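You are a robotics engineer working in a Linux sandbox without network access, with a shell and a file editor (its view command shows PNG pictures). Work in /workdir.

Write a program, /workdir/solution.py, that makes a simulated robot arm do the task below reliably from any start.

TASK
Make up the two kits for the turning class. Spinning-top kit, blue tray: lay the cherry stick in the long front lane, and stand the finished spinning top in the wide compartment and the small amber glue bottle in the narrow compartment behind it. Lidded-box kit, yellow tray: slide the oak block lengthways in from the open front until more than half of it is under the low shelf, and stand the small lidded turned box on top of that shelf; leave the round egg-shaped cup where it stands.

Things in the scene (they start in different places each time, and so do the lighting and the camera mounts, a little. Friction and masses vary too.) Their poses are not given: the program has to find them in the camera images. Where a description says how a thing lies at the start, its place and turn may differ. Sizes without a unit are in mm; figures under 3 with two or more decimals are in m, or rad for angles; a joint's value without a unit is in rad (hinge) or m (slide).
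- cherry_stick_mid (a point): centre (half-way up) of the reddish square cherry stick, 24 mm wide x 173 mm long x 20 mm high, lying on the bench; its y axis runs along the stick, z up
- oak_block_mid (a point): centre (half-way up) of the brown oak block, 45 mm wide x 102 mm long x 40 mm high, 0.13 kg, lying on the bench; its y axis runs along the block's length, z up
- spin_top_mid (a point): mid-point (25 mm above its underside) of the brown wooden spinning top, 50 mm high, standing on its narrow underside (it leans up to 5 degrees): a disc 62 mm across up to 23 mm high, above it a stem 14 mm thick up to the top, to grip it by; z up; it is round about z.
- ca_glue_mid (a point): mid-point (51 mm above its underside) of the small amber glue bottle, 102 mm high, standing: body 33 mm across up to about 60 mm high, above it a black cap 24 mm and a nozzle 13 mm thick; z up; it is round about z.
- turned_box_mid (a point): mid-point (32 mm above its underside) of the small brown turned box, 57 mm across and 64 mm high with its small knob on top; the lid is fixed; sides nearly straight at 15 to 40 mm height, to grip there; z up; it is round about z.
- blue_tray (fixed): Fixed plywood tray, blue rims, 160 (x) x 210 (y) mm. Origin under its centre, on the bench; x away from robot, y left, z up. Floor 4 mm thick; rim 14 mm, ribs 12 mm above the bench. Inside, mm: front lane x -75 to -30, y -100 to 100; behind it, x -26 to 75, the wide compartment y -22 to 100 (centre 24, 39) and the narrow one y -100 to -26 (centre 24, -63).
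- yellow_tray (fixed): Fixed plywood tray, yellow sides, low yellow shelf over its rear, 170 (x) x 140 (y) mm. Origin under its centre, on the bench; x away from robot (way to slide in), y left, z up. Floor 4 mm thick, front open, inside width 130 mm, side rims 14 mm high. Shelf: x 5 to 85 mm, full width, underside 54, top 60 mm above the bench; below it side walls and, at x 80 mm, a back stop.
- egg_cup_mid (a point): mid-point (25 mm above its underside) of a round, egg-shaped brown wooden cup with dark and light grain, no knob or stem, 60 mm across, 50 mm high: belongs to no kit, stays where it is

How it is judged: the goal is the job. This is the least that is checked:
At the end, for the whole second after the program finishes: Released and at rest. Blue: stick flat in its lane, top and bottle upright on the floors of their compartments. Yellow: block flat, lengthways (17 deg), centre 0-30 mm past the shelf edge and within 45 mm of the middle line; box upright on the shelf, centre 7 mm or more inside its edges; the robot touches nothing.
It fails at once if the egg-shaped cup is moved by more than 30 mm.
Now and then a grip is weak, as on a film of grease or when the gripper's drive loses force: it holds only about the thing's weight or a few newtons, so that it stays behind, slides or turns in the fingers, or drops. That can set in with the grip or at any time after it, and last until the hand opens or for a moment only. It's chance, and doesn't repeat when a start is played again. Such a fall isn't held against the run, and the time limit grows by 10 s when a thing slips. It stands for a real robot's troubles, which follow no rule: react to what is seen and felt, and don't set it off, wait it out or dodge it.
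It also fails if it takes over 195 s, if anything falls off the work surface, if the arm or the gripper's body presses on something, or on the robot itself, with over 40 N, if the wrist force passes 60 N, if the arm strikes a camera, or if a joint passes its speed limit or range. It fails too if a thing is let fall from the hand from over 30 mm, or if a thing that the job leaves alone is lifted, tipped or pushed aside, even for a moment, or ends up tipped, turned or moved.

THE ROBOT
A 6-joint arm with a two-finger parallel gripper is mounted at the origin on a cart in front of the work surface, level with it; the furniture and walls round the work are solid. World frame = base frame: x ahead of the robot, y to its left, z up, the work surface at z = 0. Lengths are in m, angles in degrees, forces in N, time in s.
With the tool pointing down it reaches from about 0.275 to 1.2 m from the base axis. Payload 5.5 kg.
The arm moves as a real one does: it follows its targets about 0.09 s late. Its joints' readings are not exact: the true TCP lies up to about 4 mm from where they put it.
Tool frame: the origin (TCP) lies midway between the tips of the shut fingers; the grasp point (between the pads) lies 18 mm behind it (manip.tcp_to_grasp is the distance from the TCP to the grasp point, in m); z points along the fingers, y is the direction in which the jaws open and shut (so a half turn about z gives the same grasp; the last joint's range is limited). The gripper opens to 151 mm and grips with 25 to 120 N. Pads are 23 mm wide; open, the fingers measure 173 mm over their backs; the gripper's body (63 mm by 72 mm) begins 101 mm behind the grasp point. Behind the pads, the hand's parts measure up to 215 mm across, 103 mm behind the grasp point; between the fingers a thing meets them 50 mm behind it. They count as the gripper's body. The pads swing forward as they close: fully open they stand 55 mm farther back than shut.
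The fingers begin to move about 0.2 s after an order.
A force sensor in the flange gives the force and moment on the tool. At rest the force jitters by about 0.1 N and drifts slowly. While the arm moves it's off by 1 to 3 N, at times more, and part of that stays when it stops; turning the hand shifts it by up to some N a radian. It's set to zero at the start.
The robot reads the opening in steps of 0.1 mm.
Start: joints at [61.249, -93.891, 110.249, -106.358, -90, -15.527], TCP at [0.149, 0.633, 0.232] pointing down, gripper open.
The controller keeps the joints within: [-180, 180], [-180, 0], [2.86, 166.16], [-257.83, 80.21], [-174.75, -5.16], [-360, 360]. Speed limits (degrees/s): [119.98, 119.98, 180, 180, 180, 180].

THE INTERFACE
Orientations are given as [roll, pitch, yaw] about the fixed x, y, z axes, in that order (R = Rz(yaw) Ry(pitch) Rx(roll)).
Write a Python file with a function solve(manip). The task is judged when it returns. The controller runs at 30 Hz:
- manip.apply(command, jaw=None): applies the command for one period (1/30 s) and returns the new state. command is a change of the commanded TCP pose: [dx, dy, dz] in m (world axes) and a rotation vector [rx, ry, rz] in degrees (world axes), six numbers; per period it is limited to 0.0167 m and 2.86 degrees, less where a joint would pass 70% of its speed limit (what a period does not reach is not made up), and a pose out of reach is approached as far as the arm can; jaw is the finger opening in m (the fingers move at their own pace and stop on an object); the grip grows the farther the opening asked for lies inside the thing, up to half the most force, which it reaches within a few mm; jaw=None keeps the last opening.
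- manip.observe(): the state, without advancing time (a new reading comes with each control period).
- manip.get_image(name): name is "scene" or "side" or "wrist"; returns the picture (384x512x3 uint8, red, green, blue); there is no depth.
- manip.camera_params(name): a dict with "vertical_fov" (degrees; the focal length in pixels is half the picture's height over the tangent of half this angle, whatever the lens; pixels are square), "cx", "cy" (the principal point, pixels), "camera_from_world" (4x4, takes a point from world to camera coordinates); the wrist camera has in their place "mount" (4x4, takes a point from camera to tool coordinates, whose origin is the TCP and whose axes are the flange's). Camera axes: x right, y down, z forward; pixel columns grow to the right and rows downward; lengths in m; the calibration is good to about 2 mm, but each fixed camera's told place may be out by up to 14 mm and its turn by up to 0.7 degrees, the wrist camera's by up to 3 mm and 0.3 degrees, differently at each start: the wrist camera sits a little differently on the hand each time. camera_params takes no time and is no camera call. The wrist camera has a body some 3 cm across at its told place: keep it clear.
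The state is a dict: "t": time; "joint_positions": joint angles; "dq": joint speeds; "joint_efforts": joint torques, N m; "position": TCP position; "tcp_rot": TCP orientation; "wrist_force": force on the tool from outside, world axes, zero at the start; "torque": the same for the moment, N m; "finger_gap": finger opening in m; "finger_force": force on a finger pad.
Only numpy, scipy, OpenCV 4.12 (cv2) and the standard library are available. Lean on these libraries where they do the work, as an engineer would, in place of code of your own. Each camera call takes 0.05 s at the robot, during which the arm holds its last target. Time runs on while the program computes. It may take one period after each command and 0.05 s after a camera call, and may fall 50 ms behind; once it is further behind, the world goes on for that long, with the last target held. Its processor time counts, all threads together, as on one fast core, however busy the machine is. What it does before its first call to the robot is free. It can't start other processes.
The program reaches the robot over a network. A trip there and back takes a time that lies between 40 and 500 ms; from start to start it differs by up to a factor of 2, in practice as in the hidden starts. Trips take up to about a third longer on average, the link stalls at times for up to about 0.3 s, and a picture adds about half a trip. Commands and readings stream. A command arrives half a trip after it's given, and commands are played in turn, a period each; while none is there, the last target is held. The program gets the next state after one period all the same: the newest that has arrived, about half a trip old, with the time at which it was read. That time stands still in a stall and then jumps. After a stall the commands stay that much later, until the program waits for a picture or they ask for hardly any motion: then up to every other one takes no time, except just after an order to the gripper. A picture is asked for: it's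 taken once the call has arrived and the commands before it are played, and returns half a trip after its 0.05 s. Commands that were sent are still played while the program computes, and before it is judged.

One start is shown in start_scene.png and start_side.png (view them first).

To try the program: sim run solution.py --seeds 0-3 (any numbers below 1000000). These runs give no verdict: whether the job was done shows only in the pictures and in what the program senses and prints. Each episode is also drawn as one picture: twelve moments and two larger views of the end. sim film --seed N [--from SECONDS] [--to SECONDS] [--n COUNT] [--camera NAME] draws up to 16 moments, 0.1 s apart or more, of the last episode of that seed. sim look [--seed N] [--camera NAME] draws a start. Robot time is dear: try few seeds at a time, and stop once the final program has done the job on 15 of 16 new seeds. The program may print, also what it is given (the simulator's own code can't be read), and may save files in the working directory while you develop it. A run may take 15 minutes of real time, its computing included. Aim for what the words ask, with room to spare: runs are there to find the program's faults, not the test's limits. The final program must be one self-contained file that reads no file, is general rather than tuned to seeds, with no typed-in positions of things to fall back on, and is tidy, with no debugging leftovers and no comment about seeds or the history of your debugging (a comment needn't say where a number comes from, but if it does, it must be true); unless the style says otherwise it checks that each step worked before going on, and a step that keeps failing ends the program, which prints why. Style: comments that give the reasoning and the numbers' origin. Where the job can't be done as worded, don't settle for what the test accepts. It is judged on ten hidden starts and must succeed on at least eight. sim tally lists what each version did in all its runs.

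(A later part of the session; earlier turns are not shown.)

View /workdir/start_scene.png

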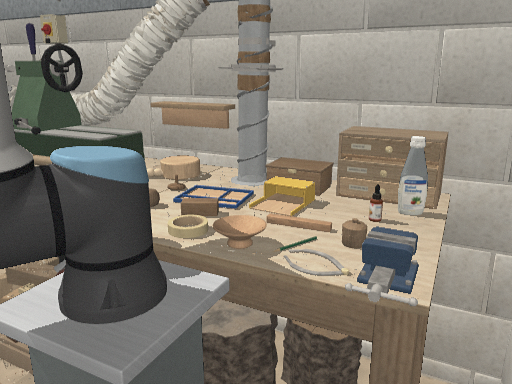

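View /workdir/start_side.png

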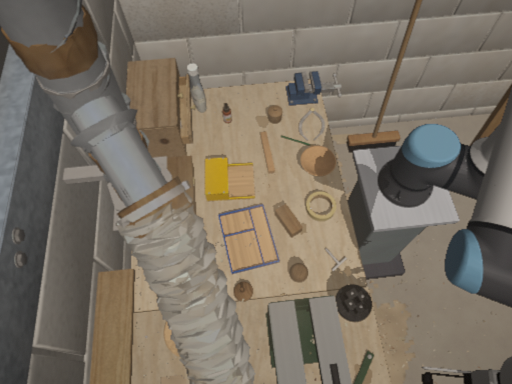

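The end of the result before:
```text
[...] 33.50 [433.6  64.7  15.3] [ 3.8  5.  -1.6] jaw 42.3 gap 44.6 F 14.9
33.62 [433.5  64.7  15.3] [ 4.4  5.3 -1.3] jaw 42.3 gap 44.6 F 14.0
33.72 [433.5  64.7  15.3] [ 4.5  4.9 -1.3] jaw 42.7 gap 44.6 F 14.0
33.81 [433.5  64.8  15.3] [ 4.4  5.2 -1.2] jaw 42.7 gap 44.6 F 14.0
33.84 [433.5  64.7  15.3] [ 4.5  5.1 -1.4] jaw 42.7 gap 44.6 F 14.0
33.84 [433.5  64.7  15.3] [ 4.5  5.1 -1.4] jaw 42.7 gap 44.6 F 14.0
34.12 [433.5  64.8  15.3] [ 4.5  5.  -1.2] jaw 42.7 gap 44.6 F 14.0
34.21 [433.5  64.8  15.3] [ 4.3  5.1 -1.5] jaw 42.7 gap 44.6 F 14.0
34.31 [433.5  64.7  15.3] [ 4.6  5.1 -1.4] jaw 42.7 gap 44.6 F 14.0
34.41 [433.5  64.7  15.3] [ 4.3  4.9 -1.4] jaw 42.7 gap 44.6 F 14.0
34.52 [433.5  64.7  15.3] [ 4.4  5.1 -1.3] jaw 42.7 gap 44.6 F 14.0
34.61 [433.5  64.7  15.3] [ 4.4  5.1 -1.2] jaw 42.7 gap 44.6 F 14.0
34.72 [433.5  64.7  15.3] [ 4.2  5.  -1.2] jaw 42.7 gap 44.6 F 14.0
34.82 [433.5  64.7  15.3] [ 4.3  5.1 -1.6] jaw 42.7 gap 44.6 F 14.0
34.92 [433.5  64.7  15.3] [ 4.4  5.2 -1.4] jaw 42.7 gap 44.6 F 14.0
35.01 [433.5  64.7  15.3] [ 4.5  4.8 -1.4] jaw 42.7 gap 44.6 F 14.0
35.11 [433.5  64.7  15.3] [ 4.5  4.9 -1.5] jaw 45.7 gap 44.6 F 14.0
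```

```bash
cd /workdir; cat > dev/t5.py <<'E'
from lg import *
from solution import *
import glob,pickle
from scipy.optimize import minimize
def mk(cam,im,s,dz=0):
    r=s['tcp_rot']; v=View(cam,im,pose(s['position']-dz*UP,r[2],r[1],r[0]),s['finger_gap']); v.im=im; v.t=s['t']; return v
def load(fn):
    par,ims,log=read(fn); cam=Camera(par); V=[mk(cam,*x) for x in ims]
    tr=find_trays(V[:9]); calibrate(cam,tr,V[:9]); return V,tr,find_things(V[:9])
if __name__=='__main__':
    S=[load(f) for f in sorted(glob.glob('data/r*.log')) if len(read(f)[1])>14]
    def near(V,T):
        c=[v for v in V[9:] if np.hypot(*(v.tool-T)[:2,3])<.005 and v.tool[2,3]>.17]; return V[:9]+c[:1]*3
    def sc(n): return np.mean([fit(n,th[n],near(V,th[n]),reaches=(4,4))[1] for V,tr,th in S])
    def blk(p):
        a,b,c,k,a2=p; SHAPES['block']=[np.vstack([cuboid(-a2+k,a2-k,-b+k,b-k,c,c),cuboid(-a2,a2,-b,b,c-k,c-k),cuboid(-a,a,-b,b,-20+k,-20+k),cuboid(-a+k,a-k,-b+k,b-k,-20,-20)])]; return sc('block')
    x=np.array([22.5,51,20,1,22.5]); print(sc('block'),blk(x))
    r=minimize(blk,x,method='Nelder-Mead',options=dict(maxfev=70,initial_simplex=np.vstack([x,x-np.eye(5)*1.5]))); print(r.x,r.fun)
    def bot(p):
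        r,h,rc,hc,rn,hn=p; SHAPES['bottle']=[turned((r-1,-51),(r,-48),(r,h),(r-4,h+5)),turned((rc,h+5),(rc-.5,hc)),turned((rn,hc),(rn,hn-6),(2,hn))]; return sc('bottle')
    x=np.array([16.5,5,12,26,6.5,51]); print(bot(x))
    r=minimize(bot,x,method='Nelder-Mead',options=dict(maxfev=80,initial_simplex=np.vstack([x,x-np.diag([1,3,1,3,1,3])]))); print(r.x,r.fun)
    o=[]
    for V,tr,th in S:
        for n in ('block','bottle'):
            v=near(V,th[n])[-1]; u=v.project(th[n][:3,3][None])[0][0]
            c=lambda a:cv2.resize(cv2.getRectSubPix(a,(120,120),tuple(u)),None,fx=3,fy=3)
            o+=[c(v.im),np.dstack([c((v.maps[COLOUR[n]]*255).astype('u1'))]*3)]
    mont(o,'m1.png',4)
E
OMP_NUM_THREADS=1 python3 dev/t5.py
```

View /workdir/m1.png

```text
0.7198653583631486 0.608773023826606
[21.78895496 50.16052478 19.76756063  1.36547399 22.0326846 ] 0.2626026547050342
1.0880713954091552
[15.53938696  8.44585574 11.60347286 22.62600107  6.28885168 48.82654217] 0.7340343794889025
```

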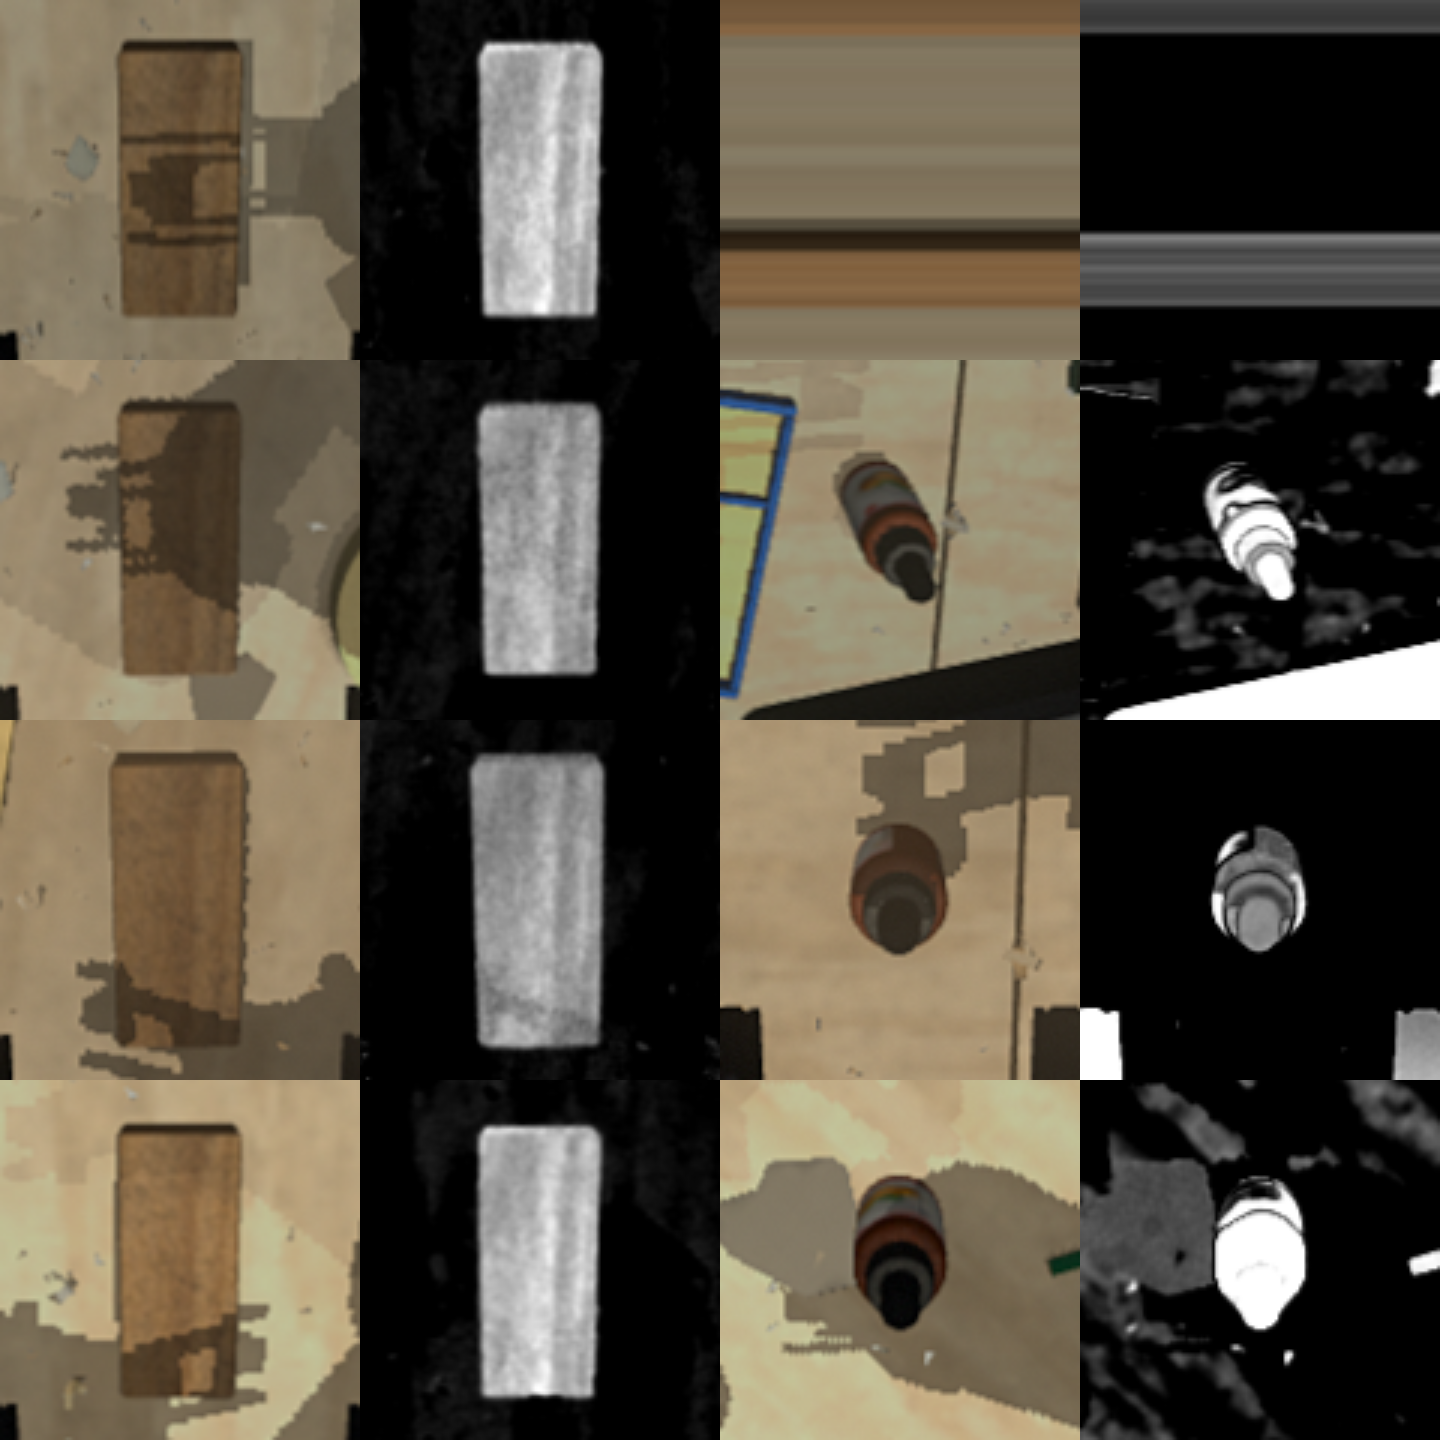

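```bash
cd /workdir; PYTHONPATH=dev python3 - <<'E'
from ed import Ed
e=Ed()
e.rep('''[cuboid(-22.5, 22.5, -51, 51, -20, 20)],''','''[np.vstack([cuboid(-22, 22, -50.2, 50.2, -18.6, 18.6), cuboid(-20.6, 20.6, -48.8, 48.8, -20, 20)])],''')
e.between('''    "bottle": [turned(''','''    "cup": [''','''    "bottle": [turned((14.7, -51), (15.7, -48), (15.7, 8), (11.7, 13)), turned((11.6, 13), (11.1, 23)),
               turned((6.3, 23), (6.3, 43), (2, 50))],
''')
e.rep("Sizes are the task's; the curves in between\n# were read from camera pictures.","Sizes are the task's, with bevels and curves\n# adjusted to the outlines in camera pictures.")
e.rep('''"bottle": bottle * (1 - paint),''','''"bottle": cv2.morphologyEx(bottle * (1 - paint), cv2.MORPH_CLOSE, np.ones((3, 3))),''')
e.rep('''"yellow": yellow, "bottle"''','''"yellow": yellow,\n                     "bottle"''')
e.rep('''    starts["bottle"] = [resting("bottle", patch.mean(axis=0)) for patch in blobs(views, "amber", 0.055, 0.0004)]
''','''    patches = blobs(views, "amber", 0.055, 0.0004) + blobs(views, "bottle", 0.04, 0.0005, levels=(0.6,))
    starts["bottle"] = [resting("bottle", patch.mean(axis=0)) for patch in patches if rectangle(patch)[1][1] < 0.07]
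''')
e.rep('''        colour, area = ("amber", 0.0002) if name == "bottle" else ("wood", 0.0008)
        starts, centres = [], []
        for height in (0.02, 0.05) if name == "bottle" else (0.02, 0.085):
            for patch in blobs(views, colour, height, area, levels=(0.7, 0.55, 0.4)):
''','''        starts, centres = [], []
        for height in (0.02, 0.05, 0.085):
            for patch in blobs(views, COLOUR[name], height, 0.0006, levels=(0.7, 0.55, 0.4)):
''')
e.rep("for turn in range(0, 360, 45)]\n        return starts","for turn in turns]\n        return starts")
e.rep('''                    if name != "top":
                        starts += [resting(name, centre, angle + turn, floor, 90) for turn in turns]
''','''                    turns = {"top": (), "bottle": (0, 180), "box": range(0, 360, 45)}[name]
                    starts += [resting(name, centre, angle + turn, floor, 90) for turn in turns]
''')
e.rep('''            if 22 < force < 40:
                self.holding = True
                return
''','''            if FIRM < force < 50:
                self.holding = True
                return
            if force <= FIRM and self.gap() > order + 1.8 * MM:
                break       # the drive stalls short of the order: a deeper one would not help
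''')
e.rep("class Arm:\n","FIRM = 20       # N on a pad; a sound grip reads more\n\n\nclass Arm:\n")
e.rep('''        self.holding = False
        self.set_jaw(opening, rate=3 * MM)
''','''        """Open from where the fingers really are: a limp drive may have let them be pushed apart."""
        self.holding, self.jaw = False, max(self.jaw, self.gap())
        self.set_jaw(min(max(opening, self.gap() + 12 * MM), self.OPEN), rate=3 * MM)
''')
e.rep("self.arm.release(min(self.arm.gap() + 0.016, Arm.OPEN))\n                self.search(name)",'''self.arm.release(self.arm.gap() + 0.016)
                self.search(name)''')
e.between("    def set_down(","    def pick(",'''    def set_down(self, name, held, goal, opening, slid=None):
        """Lower the thing until it is felt to stand, let go and rise.

        `slid` is how far down it seems to have slipped, if it has. That is a rough figure,
        so the slow part then starts higher, and it may end as low as if nothing had slipped.
        """
        arm = self.arm
        margin = 0.010 if slid is None else 0.020
        if arm.where[2] > goal[2] + margin + MM:
            arm.move_z(goal[2] + margin, speed=0.12, max_force=12)
        # Pressing harder turns a pivoted thing flat. Under a weak grip nothing is felt:
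        # the thing just stays on the surface while the fingers slide on.
        felt = arm.touch_down(goal[2] - max(slid or 0, 0) - 0.004, force=4 if slid is None else 8)
        self.note(f"DBG touch {felt} dz {(arm.where[2] - goal[2]) / MM:.1f}")
        arm.release(opening)
        self.things[name] = tool_pose(goal) @ held
        arm.move_z(TRAVEL)

''')
e.rep('''        seen = self.in_hand(name, first_seen)
''','''        seen = self.in_hand(name, first_seen)
        if self.arm.slipped_out():
            raise Lost("it left the fingers")
''')
e.rep("np.linalg.norm(shift) < 5 * MM","np.linalg.norm(shift) < 6 * MM")
e.between("            arm.move_z(origin[2] + 0.02","            for _ in range(3):",'''            arm.step()
            if arm.state["finger_force"] < FIRM / 2:
                raise Lost("the grip went slack before the lift")
            # A trial lift: what slips now has not far to fall.
            arm.move_z(origin[2] + 0.015, speed=0.1)
            if self.slip(name, first_seen) is not None or arm.state["finger_force"] < FIRM / 2:
                arm.touch_down(origin[2])
                raise Lost("the grip was failing, so it was put back")
''')
e.rep("self.set_down(name, held, goal, opening, slipped=slip is not None)","self.set_down(name, held, goal, opening, None if slip is None else slip[2])")
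e.rep("arm.move(point, speed=0.25, max_force=18)","arm.move(point, speed=0.2, max_force=18)")
e.rep('''        """Look from three sides round the place where a thing was last known, then over the whole bench."""
''','''        """Look for a thing: where it was last known, from three sides round there, then over the whole bench."""
''')
e.rep('''        for stops in (near, SURVEY[::-1]):
            if self.identify''','''        for stops in (near, SURVEY[::-1]):
            if self.identify''')
e.rep('''        T, error = min(fits, key=lambda result: result[1])
''','''        T, error = min(fits, key=lambda result: result[1])
''')
e.rep('''        fits = [fit(name, T, views, hidden_by=self.hidden_by(name, T), reaches=(16, 12, 8, 4))
                for T in [self.things[name], *self.guesses(name, views)]]
''','''        fits = [fit(name, T, views, hidden_by=self.hidden_by(name, T), reaches=(16, 12, 8, 4))
                for T in [self.things[name], *self.guesses(name, views)]]
''')
e.rep("where it was last known, from three sides round there, then","from three sides round where it was last known, then")
e.save()
E
sim run dev/rec.py --seeds 6-9
```

```text
seed 6: ran (103.33 s, 0.81 s of it while the program computed)
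  peaks (forces smoothed over 0.04 s; joint_speed as a share of its limit): {'wrist_N': 22.45, 'joint_speed': 0.63}
  printed:
    /workdir/data/r23738.log
      14.1 s  DBG grasp stick [   0.46    -0.112    0.01  -119.768    0.   ] room 0.042 open 0.050
      16.5 s  DBG recheck stick err 0.26 shift 0.5
      16.5 s  DBG grasp stick [   0.46    -0.111    0.01  -119.727    0.   ] room 0.042 open 0.050
      20.0 s  DBG z_error 2.1
      23.8 s  DBG in hand [0.  0.  0.6] rot 0.7 gap 22.1 F 27.1
      23.8 s  DBG place stick [  0.585   0.112   0.014 -92.688   0.   ] room 0.057
      23.8 s  DBG carry z 0.049 via 0
      26.3 s  DBG in hand [ 0.1 -0.  -0.2] rot 1.2 gap 22.1 F 27.1
      30.1 s  DBG touch True dz 0.9
      32.2 s  DBG recheck stick err 0.27 shift 0.4
      32.2 s  DBG grasp block [  0.47    0.075   0.013 -91.768   0.   ] room 0.039 open 0.070
      33.3 s  DBG recheck block err 0.13 shift 0.1
      33.3 s  DBG grasp block [  0.47    0.075   0.013 -91.847   0.   ] room 0.039 open 0.070
      38.0 s  DBG in hand [ 0.1  0.  -0.1] rot -0.1 gap 44.4 F 20.8
      38.0 s  DBG place block [   0.57    -0.165    0.017 -183.641    0.   ] room 0.048
      38.0 s  DBG carry z 0.052 via 0
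      40.5 s  DBG in hand [-0.1 -0.   0.1] rot 0.4 gap 44.4 F 20.8
      44.4 s  DBG touch True dz 0.9
      46.4 s  DBG recheck block err 0.24 shift 0.7
      52.8 s  DBG recheck block err 0.28 shift 1.0
      52.8 s  DBG grasp top [   0.413    0.298    0.028 -180.      12.   ] room 0.041 open 0.037
      54.8 s  DBG recheck top err 0.40 shift 0.5
      54.8 s  DBG grasp top [   0.413    0.298    0.028 -180.      12.   ] room 0.041 open 0.037
      58.7 s  DBG in hand [-0.2 -0.   0.4] rot -0.1 gap 9.4 F 22.1
      58.7 s  DBG place top [   0.665    0.147    0.032 -180.      12.   ] room 0.073
      58.7 s  DBG carry z 0.077 via 0
      61.3 s  DBG in hand [-0.   0.   0.7] rot -0.8 gap 9.4 F 22.1
      65.5 s  DBG touch True dz 0.6
      67.5 s  DBG recheck top err 0.58 shift 0.5
      67.5 s  DBG grasp bottle [   0.411   -0.407    0.039 -180.      12.   ] room 0.027 open 0.058
      69.9 s  DBG recheck bottle err 0.61 shift 1.0
      69.9 s  DBG grasp bottle [   0.411   -0.406    0.039 -180.      12.   ] room 0.028 open 0.058
      73.7 s  DBG in hand [-0.4 -0.   0.7] rot 0.1 gap 30.6 F 27.3
      73.7 s  DBG place bottle [   0.66     0.046    0.043 -180.      12.   ] room 0.073
      73.7 s  DBG carry z 0.078 via 0
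      77.5 s  DBG in hand [ 0.1  0.  -0.3] rot -0.2 gap 30.6 F 27.3
      81.3 s  DBG touch True dz 1.1
      83.2 s  DBG recheck bottle err 0.56 shift 0.8
      83.2 s  DBG grasp box [   0.577    0.298    0.012 -195.      12.   ] room 0.025 open 0.083
      84.6 s  DBG recheck box err 0.40 shift 0.7
      84.6 s  DBG grasp box [   0.577    0.299    0.012 -195.      12.   ] room 0.026 open 0.083
      88.6 s  DBG in hand [-0.3 -0.   0.3] rot 0.9 gap 55.3 F 32.7
      88.6 s  DBG place box [   0.673   -0.172    0.072 -195.      12.   ] room 0.079
      88.6 s  DBG carry z 0.097 via 1
      93.0 s  DBG in hand [-0.3 -0.   0.1] rot 0.6 gap 55.3 F 32.7
      97.1 s  DBG touch True dz 0.4
      99.1 s  DBG recheck box err 0.54 shift 0.9
     102.0 s  DBG recheck stick err 0.60 shift 0.1
     102.0 s  DBG recheck block err 0.61 shift 1.5
     102.0 s  DBG recheck top err 0.60 shift 1.7
     102.0 s  DBG recheck bottle err 0.31 shift 1.1
     102.0 s  DBG recheck box err 0.49 shift 0.9
     102.0 s  stick is in the blue tray at x -53, y 0 mm
     102.0 s  block is in the yellow tray at x 19, y -3 mm
     102.0 s  top is in the blue tray at x 23, y 37 mm
     102.0 s  bottle is in the blue tray at x 24, y -65 mm
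     102.0 s  box is in the yellow tray at x 43, y -1 mm
seed 7: ran (49.55 s, 0.91 s of it while the program computed)
  peaks (forces smoothed over 0.04 s; joint_speed as a share of its limit): {'wrist_N': 24.32, 'joint_speed': 0.5}
  printed:
    /workdir/data/r19404.log
      13.0 s  DBG grasp stick [   0.438    0.105    0.01  -100.283    0.   ] room 0.044 open 0.050
      15.3 s  DBG recheck stick err 0.28 shift 0.8
      15.3 s  DBG grasp stick [   0.438    0.105    0.01  -100.075    0.   ] room 0.044 open 0.050
      18.2 s  DBG z_error 2.1
      21.5 s  DBG in hand [-0.2 -0.   8.4] rot 7.8 gap 22.1 F 27.2
      25.4 s  stick: the grip was failing, so it was put back
      30.6 s  DBG recheck block err 0.24 shift 1.3
      30.6 s  DBG recheck bottle err inf shift 0.0
      30.6 s  DBG recheck top err 0.29 shift 1.1
      30.6 s  DBG recheck box err 0.43 shift 0.6
      30.6 s  DBG recheck cup err inf shift 0.0
      30.6 s  DBG identify stick 15 [0.46, 0.61, 0.61, 0.61, 0.61, 0.68] [0.438 0.104 0.008] [ 0.18  0.98 -0.01] z [ 0.1  -0.01  1.  ]
      30.6 s  DBG grasp stick [   0.438    0.104    0.008 -100.22    -0.42 ] room 0.044 open 0.050
      32.4 s  DBG recheck stick err 0.65 shift 0.7
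      32.4 s  DBG grasp stick [  0.439   0.105   0.008 -99.986  -0.42 ] room 0.045 open 0.050
      35.4 s  stick: no firm grip (gap 23.9 mm, 1 N)
      40.5 s  DBG recheck block err 0.23 shift 0.0
      40.5 s  DBG recheck bottle err inf shift 0.0
      40.5 s  DBG recheck top err 0.29 shift 0.0
      40.5 s  DBG recheck box err 0.43 shift 0.1
      40.5 s  DBG recheck cup err inf shift 0.0
      40.5 s  DBG identify stick 15 [0.26, 0.27, 0.47, 0.61, 0.61, 0.61] [0.439 0.104 0.008] [ 0.18  0.98 -0.01] z [ 0.1  -0.01  1.  ]
      40.5 s  DBG grasp stick [   0.439    0.104    0.008 -100.173   -0.42 ] room 0.044 open 0.050
      42.3 s  DBG recheck stick err 0.67 shift 0.7
      42.3 s  DBG grasp stick [  0.439   0.104   0.008 -99.944  -0.42 ] room 0.045 open 0.050
      46.2 s  DBG in hand [-0.   0.   1.1] rot 0.2 gap 22.2 F 28.2
      46.2 s  DBG place stick [  0.558  -0.06    0.014 -95.688   0.   ] room 0.083
      46.2 s  DBG carry z 0.049 via 0
      48.2 s  DBG in hand [  2.7  -0.  -50.6] rot 12.8 gap 22.2 F 28.2
      48.2 s  the stick has moved in the fingers
    stopped: no room to set the stick down
seed 8: ran (14.4 s)
  peaks (forces smoothed over 0.04 s; joint_speed as a share of its limit): {'wrist_N': 6.29, 'joint_speed': 0.46}
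  printed:
    /workdir/data/r44034.log
    stopped: the blue tray was not found
seed 9: ran (118.75 s, 1.18 s of it while the program computed)
  peaks (forces smoothed over 0.04 s; joint_speed as a share of its limit): {'wrist_N': 21.58, 'joint_speed': 0.61}
  printed:
    /workdir/data/r93715.log
      13.6 s  DBG grasp stick [   0.479   -0.187    0.01  -111.493    0.   ] room 0.042 open 0.050
      16.1 s  DBG recheck stick err 0.20 shift 1.0
      16.1 s  DBG grasp stick [   0.479   -0.187    0.01  -111.452    0.   ] room 0.041 open 0.050
      19.4 s  DBG z_error 2.3
      23.1 s  DBG in hand [0.1 0.  2.3] rot -0.3 gap 22.1 F 25.5
      23.1 s  DBG place stick [  0.579  -0.107   0.014 -84.282   0.   ] room 0.100
      23.1 s  DBG carry z 0.049 via 0
      24.9 s  DBG in hand [0.  0.  3.9] rot -1.4 gap 22.1 F 25.5
      28.1 s  DBG touch True dz 3.4
      30.1 s  DBG recheck stick err 0.49 shift 0.9
      30.1 s  DBG grasp block [  0.467   0.047   0.013 -95.345   0.   ] room 0.047 open 0.070
      31.3 s  DBG recheck block err 0.28 shift 1.0
      31.3 s  DBG grasp block [  0.468   0.048   0.013 -95.518   0.   ] room 0.047 open 0.070
      35.9 s  DBG in hand [-0. -0. -0.] rot 0.0 gap 44.4 F 20.4
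      35.9 s  DBG place block [   0.578    0.112    0.017 -171.367   -0.   ] room 0.048
      35.9 s  DBG carry z 0.038 via 0
      38.1 s  DBG in hand [-0.  -0.  -0.2] rot -0.4 gap 44.4 F 20.5
      41.8 s  DBG touch True dz 0.9
      43.7 s  DBG recheck block err 0.22 shift 1.2
      49.9 s  DBG recheck block err 0.30 shift 10.9
      49.9 s  DBG grasp top [   0.516   -0.309    0.028 -165.      12.   ] room 0.035 open 0.037
      51.7 s  DBG recheck top err 0.27 shift 1.2
      51.7 s  DBG grasp top [   0.516   -0.308    0.028 -165.      12.   ] room 0.035 open 0.037
      55.6 s  DBG in hand [ 0.2 -0.  -0.6] rot -1.9 gap 9.4 F 21.2
      55.6 s  DBG place top [   0.653   -0.06     0.032 -165.      12.   ] room 0.066
      55.6 s  DBG carry z 0.077 via 0
      58.4 s  DBG in hand [0.3 0.  0.3] rot -8.4 gap 9.4 F 21.2
      62.7 s  DBG touch True dz 0.6
      64.6 s  DBG recheck top err 0.58 shift 0.5
      64.6 s  DBG grasp bottle [   0.423    0.277    0.039 -165.      12.   ] room 0.053 open 0.058
      66.4 s  DBG recheck bottle err 0.67 shift 0.9
      66.4 s  DBG grasp bottle [   0.424    0.277    0.039 -165.      12.   ] room 0.053 open 0.058
      70.3 s  DBG in hand [-0.7 -0.   1.4] rot 0.2 gap 30.5 F 24.2
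      70.3 s  DBG place bottle [   0.664   -0.161    0.043 -165.      12.   ] room 0.072
      70.3 s  DBG carry z 0.088 via 1
      74.5 s  DBG in hand [-3. -0.  5.] rot 1.4 gap 30.5 F 24.2
      78.6 s  DBG touch True dz 0.6
      80.5 s  DBG recheck bottle err 0.75 shift 0.3
      80.5 s  DBG grasp box [   0.6     -0.328    0.012 -165.      12.   ] room 0.059 open 0.083
      81.7 s  DBG recheck box err 0.80 shift 2.3
      81.7 s  DBG grasp box [   0.601   -0.326    0.012 -165.      12.   ] room 0.058 open 0.083
      85.6 s  DBG in hand [-0.2 -0.   0.2] rot 0.3 gap 55.3 F 29.4
      85.6 s  DBG place box [   0.681    0.128    0.072 -165.      12.   ] room 0.068
      85.6 s  DBG carry z 0.097 via 1
      89.9 s  DBG in hand [0.1 0.  0.5] rot -1.7 gap 55.3 F 29.4
      93.7 s  DBG touch True dz 0.7
      95.6 s  DBG recheck box err 0.61 shift 0.7
      98.1 s  DBG recheck stick err 1.46 shift 2.4
      98.1 s  DBG recheck block err 1.42 shift 3.3
      98.1 s  DBG recheck top err 0.96 shift 2.2
      98.1 s  DBG recheck bottle err 0.81 shift 2.0
      98.1 s  DBG recheck box err 0.45 shift 1.7
     101.1 s  DBG recheck block err 2.05 shift 2.0
     101.1 s  DBG recheck bottle err 0.77 shift 0.6
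     101.1 s  DBG recheck top err 0.83 shift 1.2
     101.1 s  DBG recheck box err inf shift 0.0
     101.1 s  DBG recheck cup err inf shift 0.0
     101.1 s  DBG identify stick 13 [0.65, 0.65, 0.72, 0.72, 0.72, 0.79] [ 0.58  -0.107  0.01 ] [-0.1   0.99  0.  ] z [-1.    0.    0.01]
     105.0 s  DBG recheck stick err 0.58 shift 3.6
     105.0 s  DBG recheck bottle err 0.59 shift 1.5
     105.0 s  DBG recheck top err 0.82 shift 1.8
     105.0 s  DBG recheck box err 0.50 shift 0.4
     105.0 s  DBG recheck cup err 0.64 shift 0.4
     105.0 s  DBG identify block 11 [1.57, 1.61, 1.61, 2.94, 2.96, 2.96] [0.666 0.123 0.024] [0.99 0.15 0.  ] z [-0.  0.  1.]
     117.1 s  DBG recheck stick err 0.47 shift 3.4
     117.1 s  DBG recheck bottle err 0.94 shift 1.4
     117.1 s  DBG recheck top err 0.89 shift 1.4
     117.1 s  DBG recheck box err 0.54 shift 0.4
     117.1 s  DBG recheck cup err 0.65 shift 0.4
     117.1 s  DBG identify block 20 [1.94, 2.04, 2.04, 2.55, 2.62, 3.02] [0.663 0.122 0.024] [0.99 0.14 0.  ] z [-0.  0.  1.]
    stopped: the block cannot be found again in a pose that can be handled
seed 6 drawn, picture: /workdir/pics/film_21_6.png
seed 7 drawn, picture: /workdir/pics/film_21_7.png
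seed 8 drawn, picture: /workdir/pics/film_21_8.png
seed 9 drawn, picture: /workdir/pics/film_21_9.png
4 run
```

```bash
cd /workdir; python3 dev/lg.py data/r19404.log 14 50 c; cp m1.png a.png; python3 dev/lg.py data/r44034.log 0 15; cp m1.png b.png; cat > dev/sh.py <<'E'
from t5 import *
V,tr,th=load(sys.argv[1]); o=[]
for t in sys.argv[3:]:
    v=min(V,key=lambda v:abs(v.t-float(t))); m=np.dstack([(v.maps[sys.argv[2]]*255).astype('u1')]*3); m[...,2][v.free==0]=255
    o+=[(255*(v.im/255)**.7).astype('u1'),m]
mont(o,'m1.png',4)
E
python3 dev/sh.py data/r93715.log wood 23.1 24.9 30.1 43.7 49.9 96.9 98 104.9
```

View /workdir/a.png

View /workdir/b.png

View /workdir/m1.png

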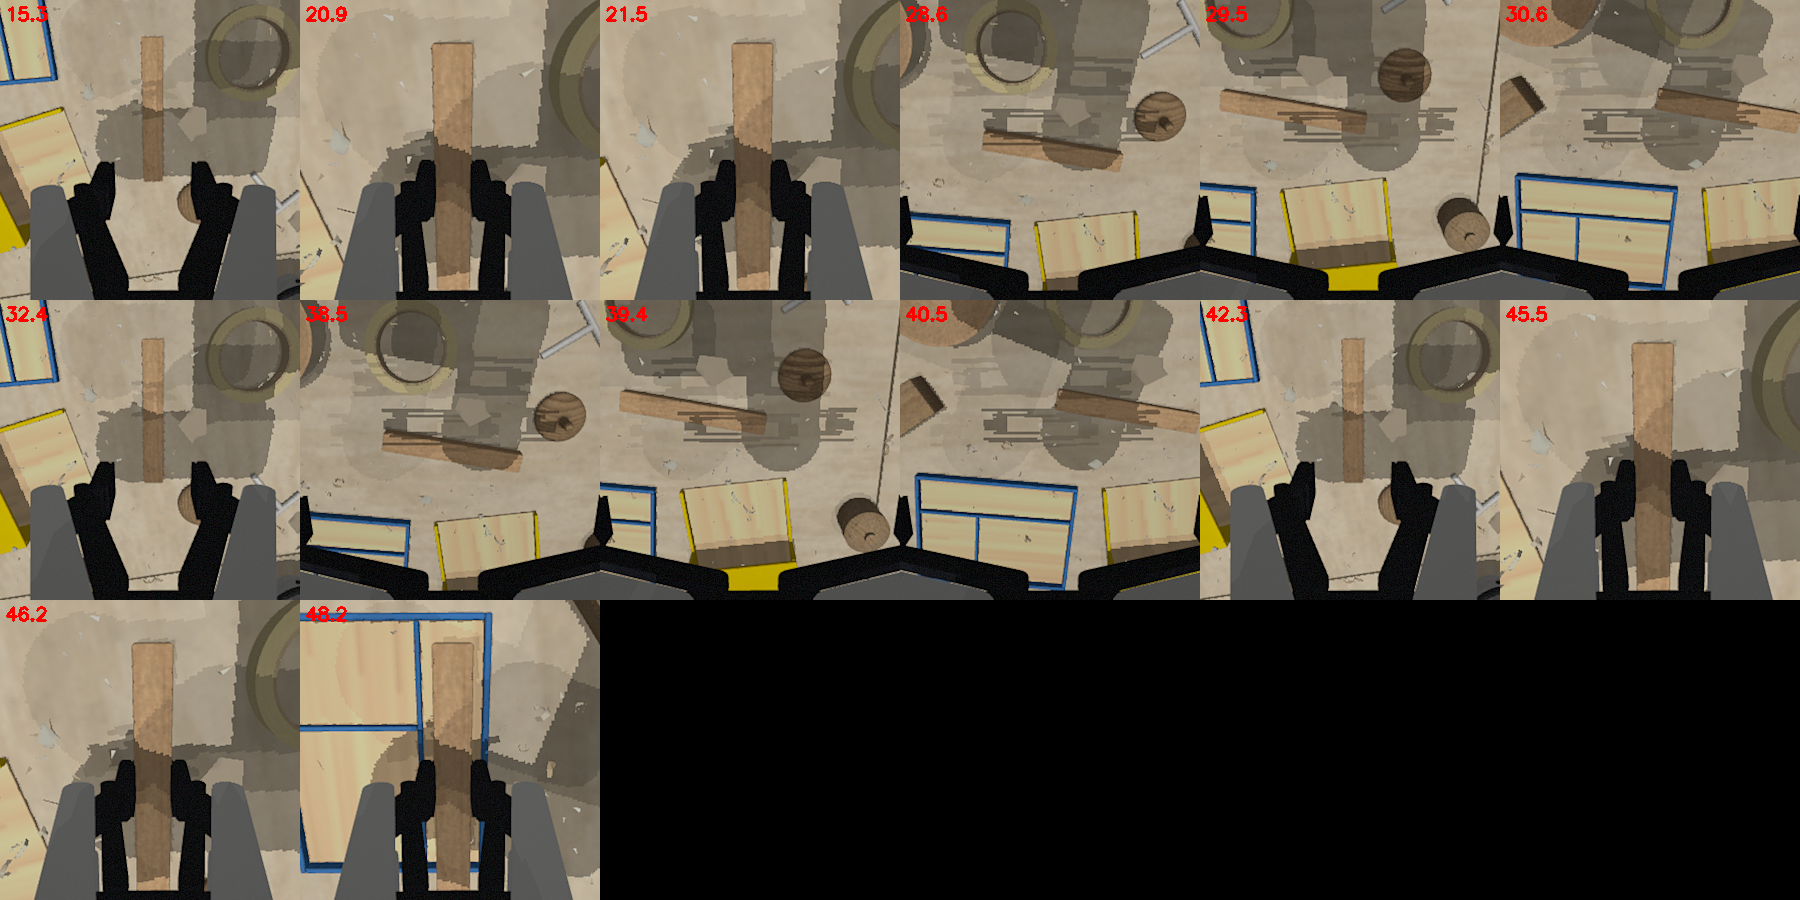

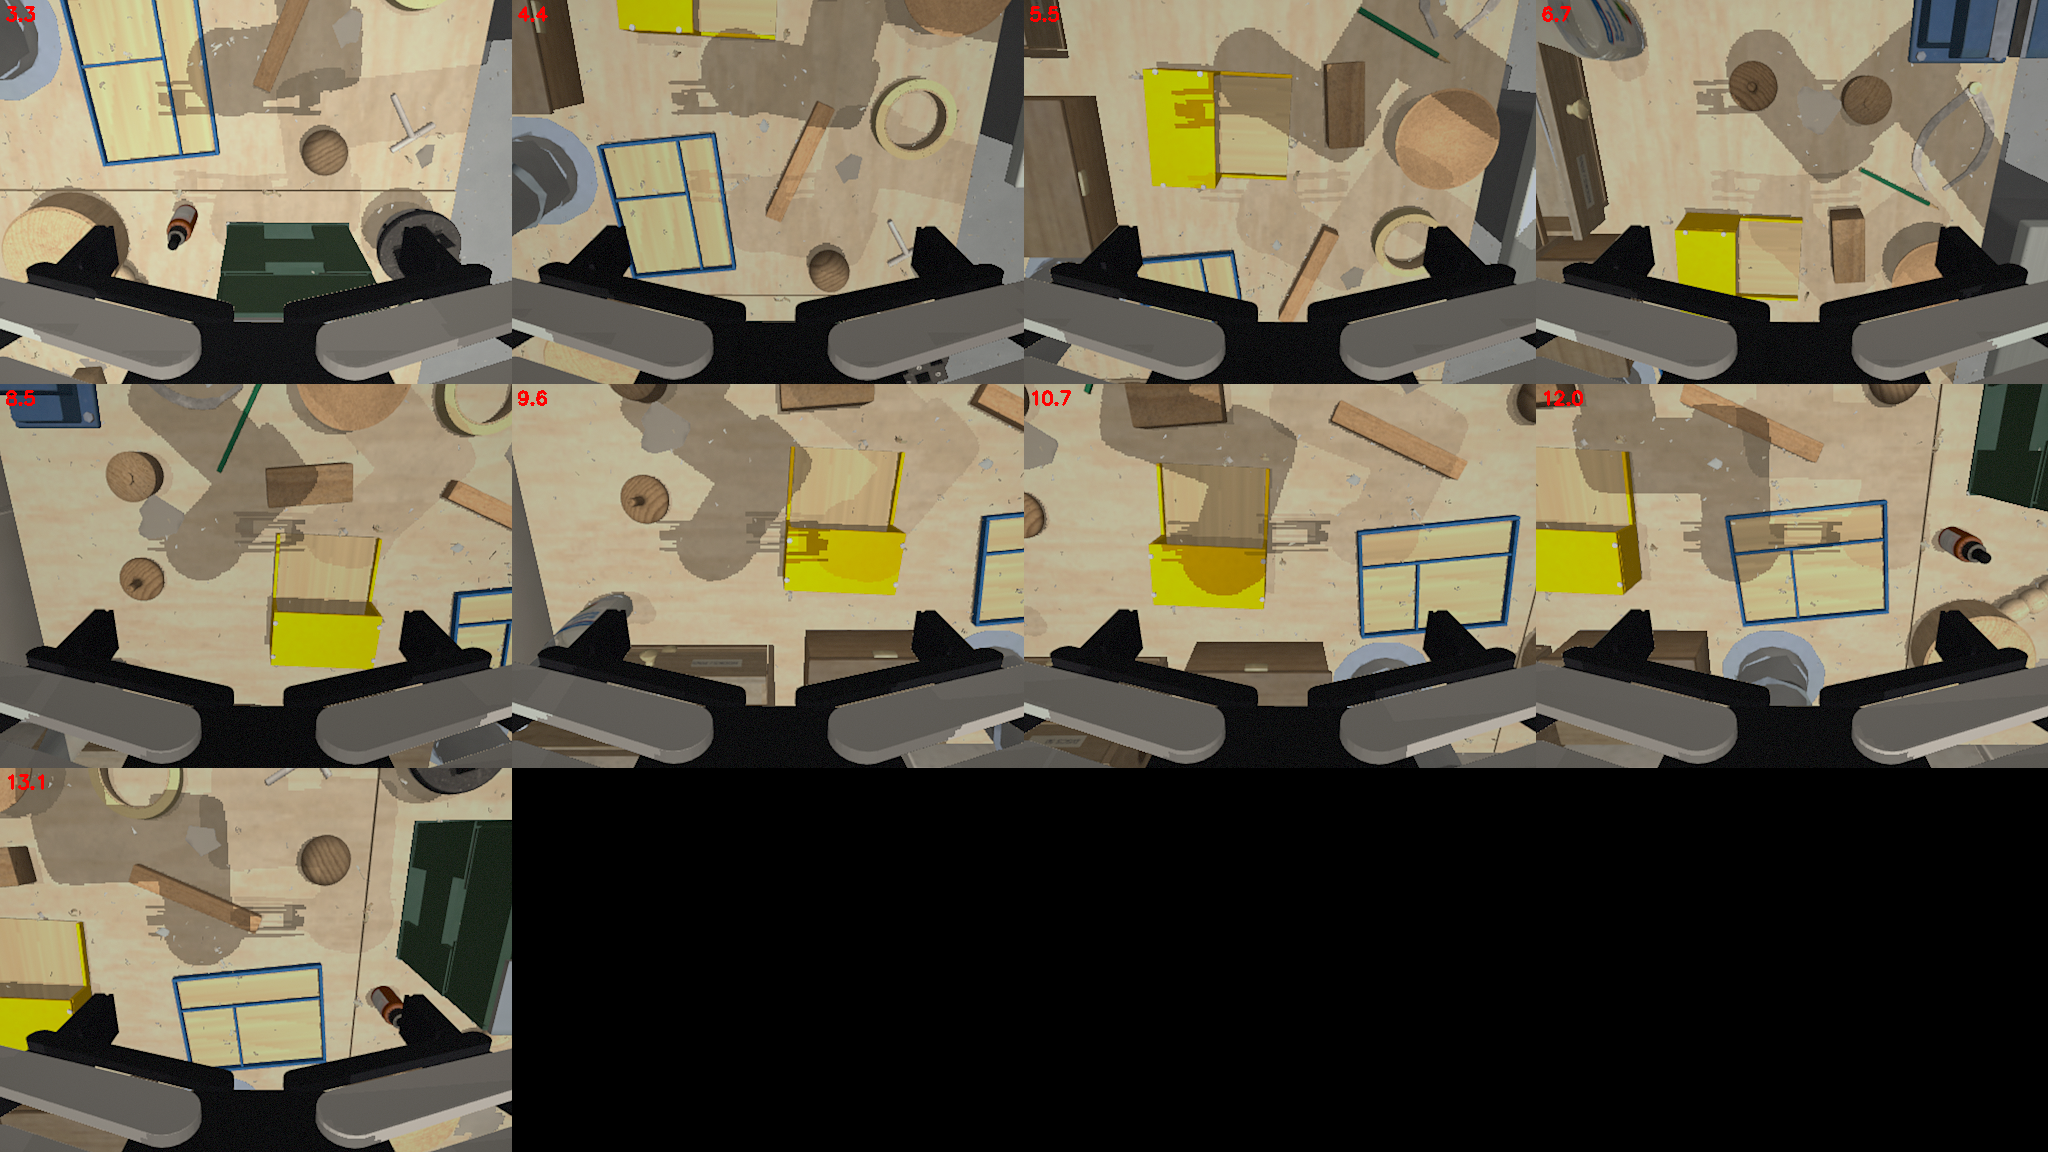

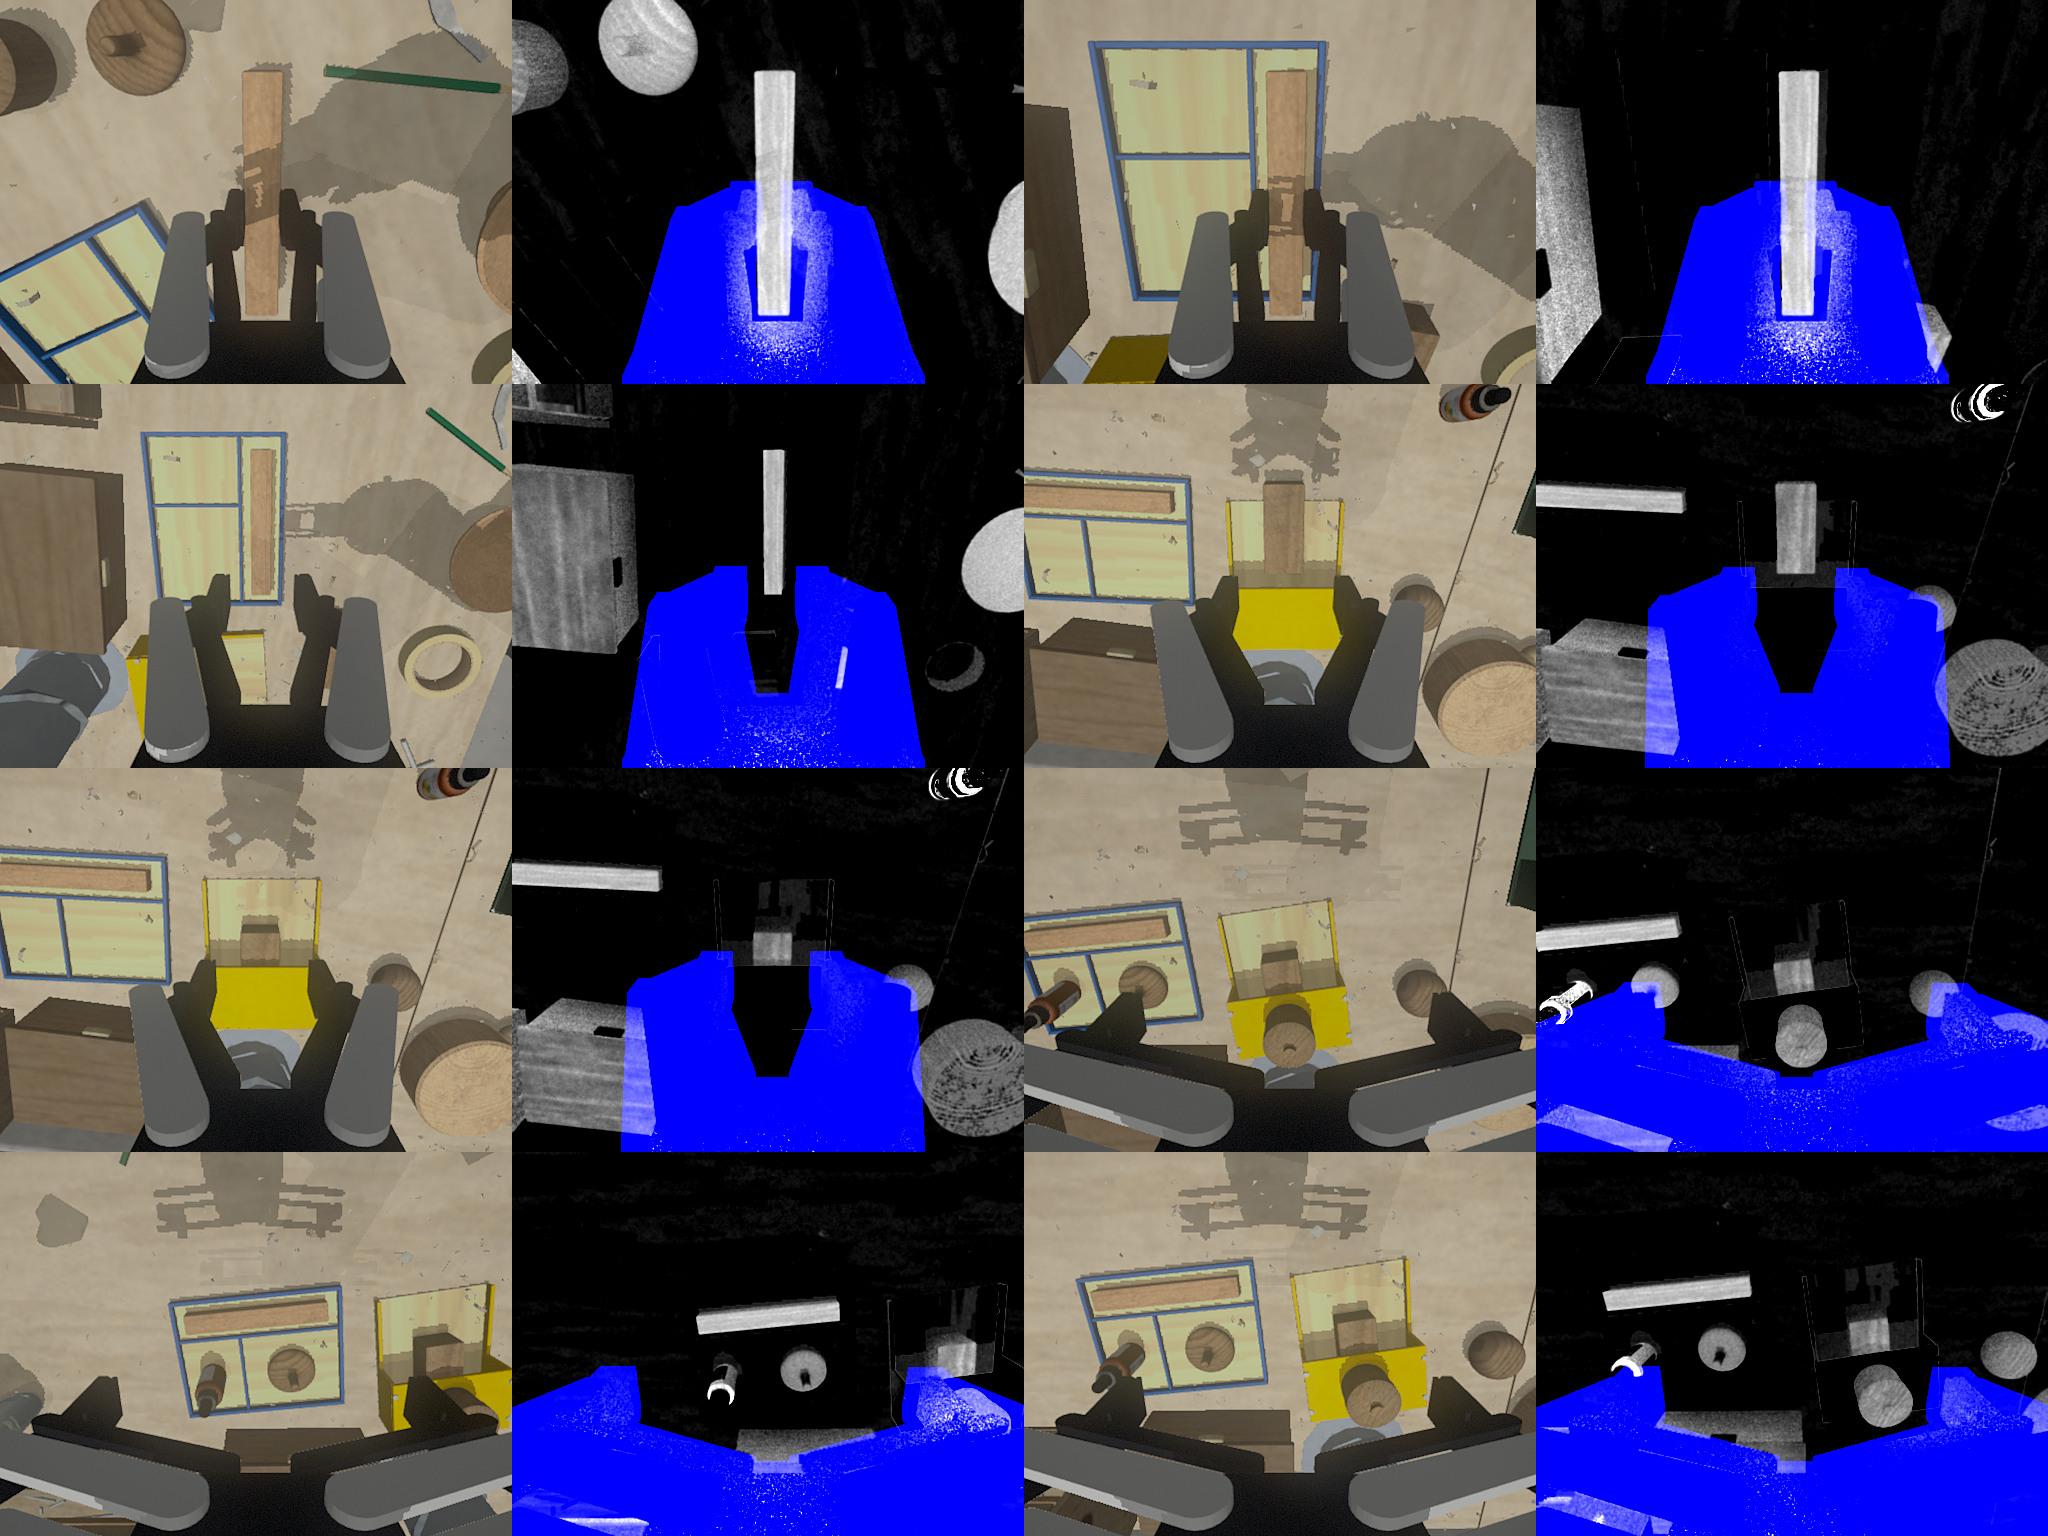

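```bash
cd /workdir; cat > dev/t6.py <<'E'
from t5 import *
par,ims,log=read('data/r44034.log'); cam=Camera(par); V=[mk(cam,*x) for x in ims]
for l in (.4,.55,.7): print(l,[rectangle(p) for p in blobs(V,'blue',.01,.001,(l,),5)])
S=[load(f) for f in sorted(glob.glob('data/r*.log')) if len(read(f)[1])>14]
def near(V,T):
    c=[v for v in V[9:] if np.hypot(*(v.tool-T)[:2,3])<.035 and v.tool[2,3]>.17]; return V[:9]+c[:1]*3
def sc(n): return np.mean([fit(n,th[n],near(V,th[n]),reaches=(4,4))[1] for V,tr,th in S])
def blk(p):
    a,b,c,k=p; SHAPES['stick']=[np.vstack([cuboid(-a+k,a-k,-b+k,b-k,-10,c),cuboid(-a,a,-b,b,-10+k,c-k)])]; return sc('stick')
x=np.array([12,86.5,10,1]); print(sc('stick'),blk(x))
r=minimize(blk,x,method='Nelder-Mead',options=dict(maxfev=60,initial_simplex=np.vstack([x,x-np.eye(4)*.8]))); print(r.x,r.fun)
E
OMP_NUM_THREADS=1 python3 dev/t6.py
```

```text
0.4 [(array([ 0.29799998, -0.44649994]), (0.1109999567270279, 0.11999998986721039), 180.0), (array([0.65942246, 0.1927506 ]), (0.1906721591949463, 0.21454474329948425), 95.90614366531372)]
0.55 [(array([ 0.29799998, -0.44649994]), (0.1109999567270279, 0.11999998986721039), 180.0), (array([0.60803556, 0.19000253]), (0.09084002673625946, 0.20989377796649933), 94.08564567565918), (array([0.68603283, 0.18563937]), (0.13906294107437134, 0.19012509286403656), 95.1944317817688)]
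0.7 [(array([ 0.29799998, -0.44649994]), (0.1109999567270279, 0.11999998986721039), 180.0)]
0.48647160196022626 0.40915483958166
[11.79137692 86.08132474 11.60020121  3.90637892] 0.23240561945588076
```

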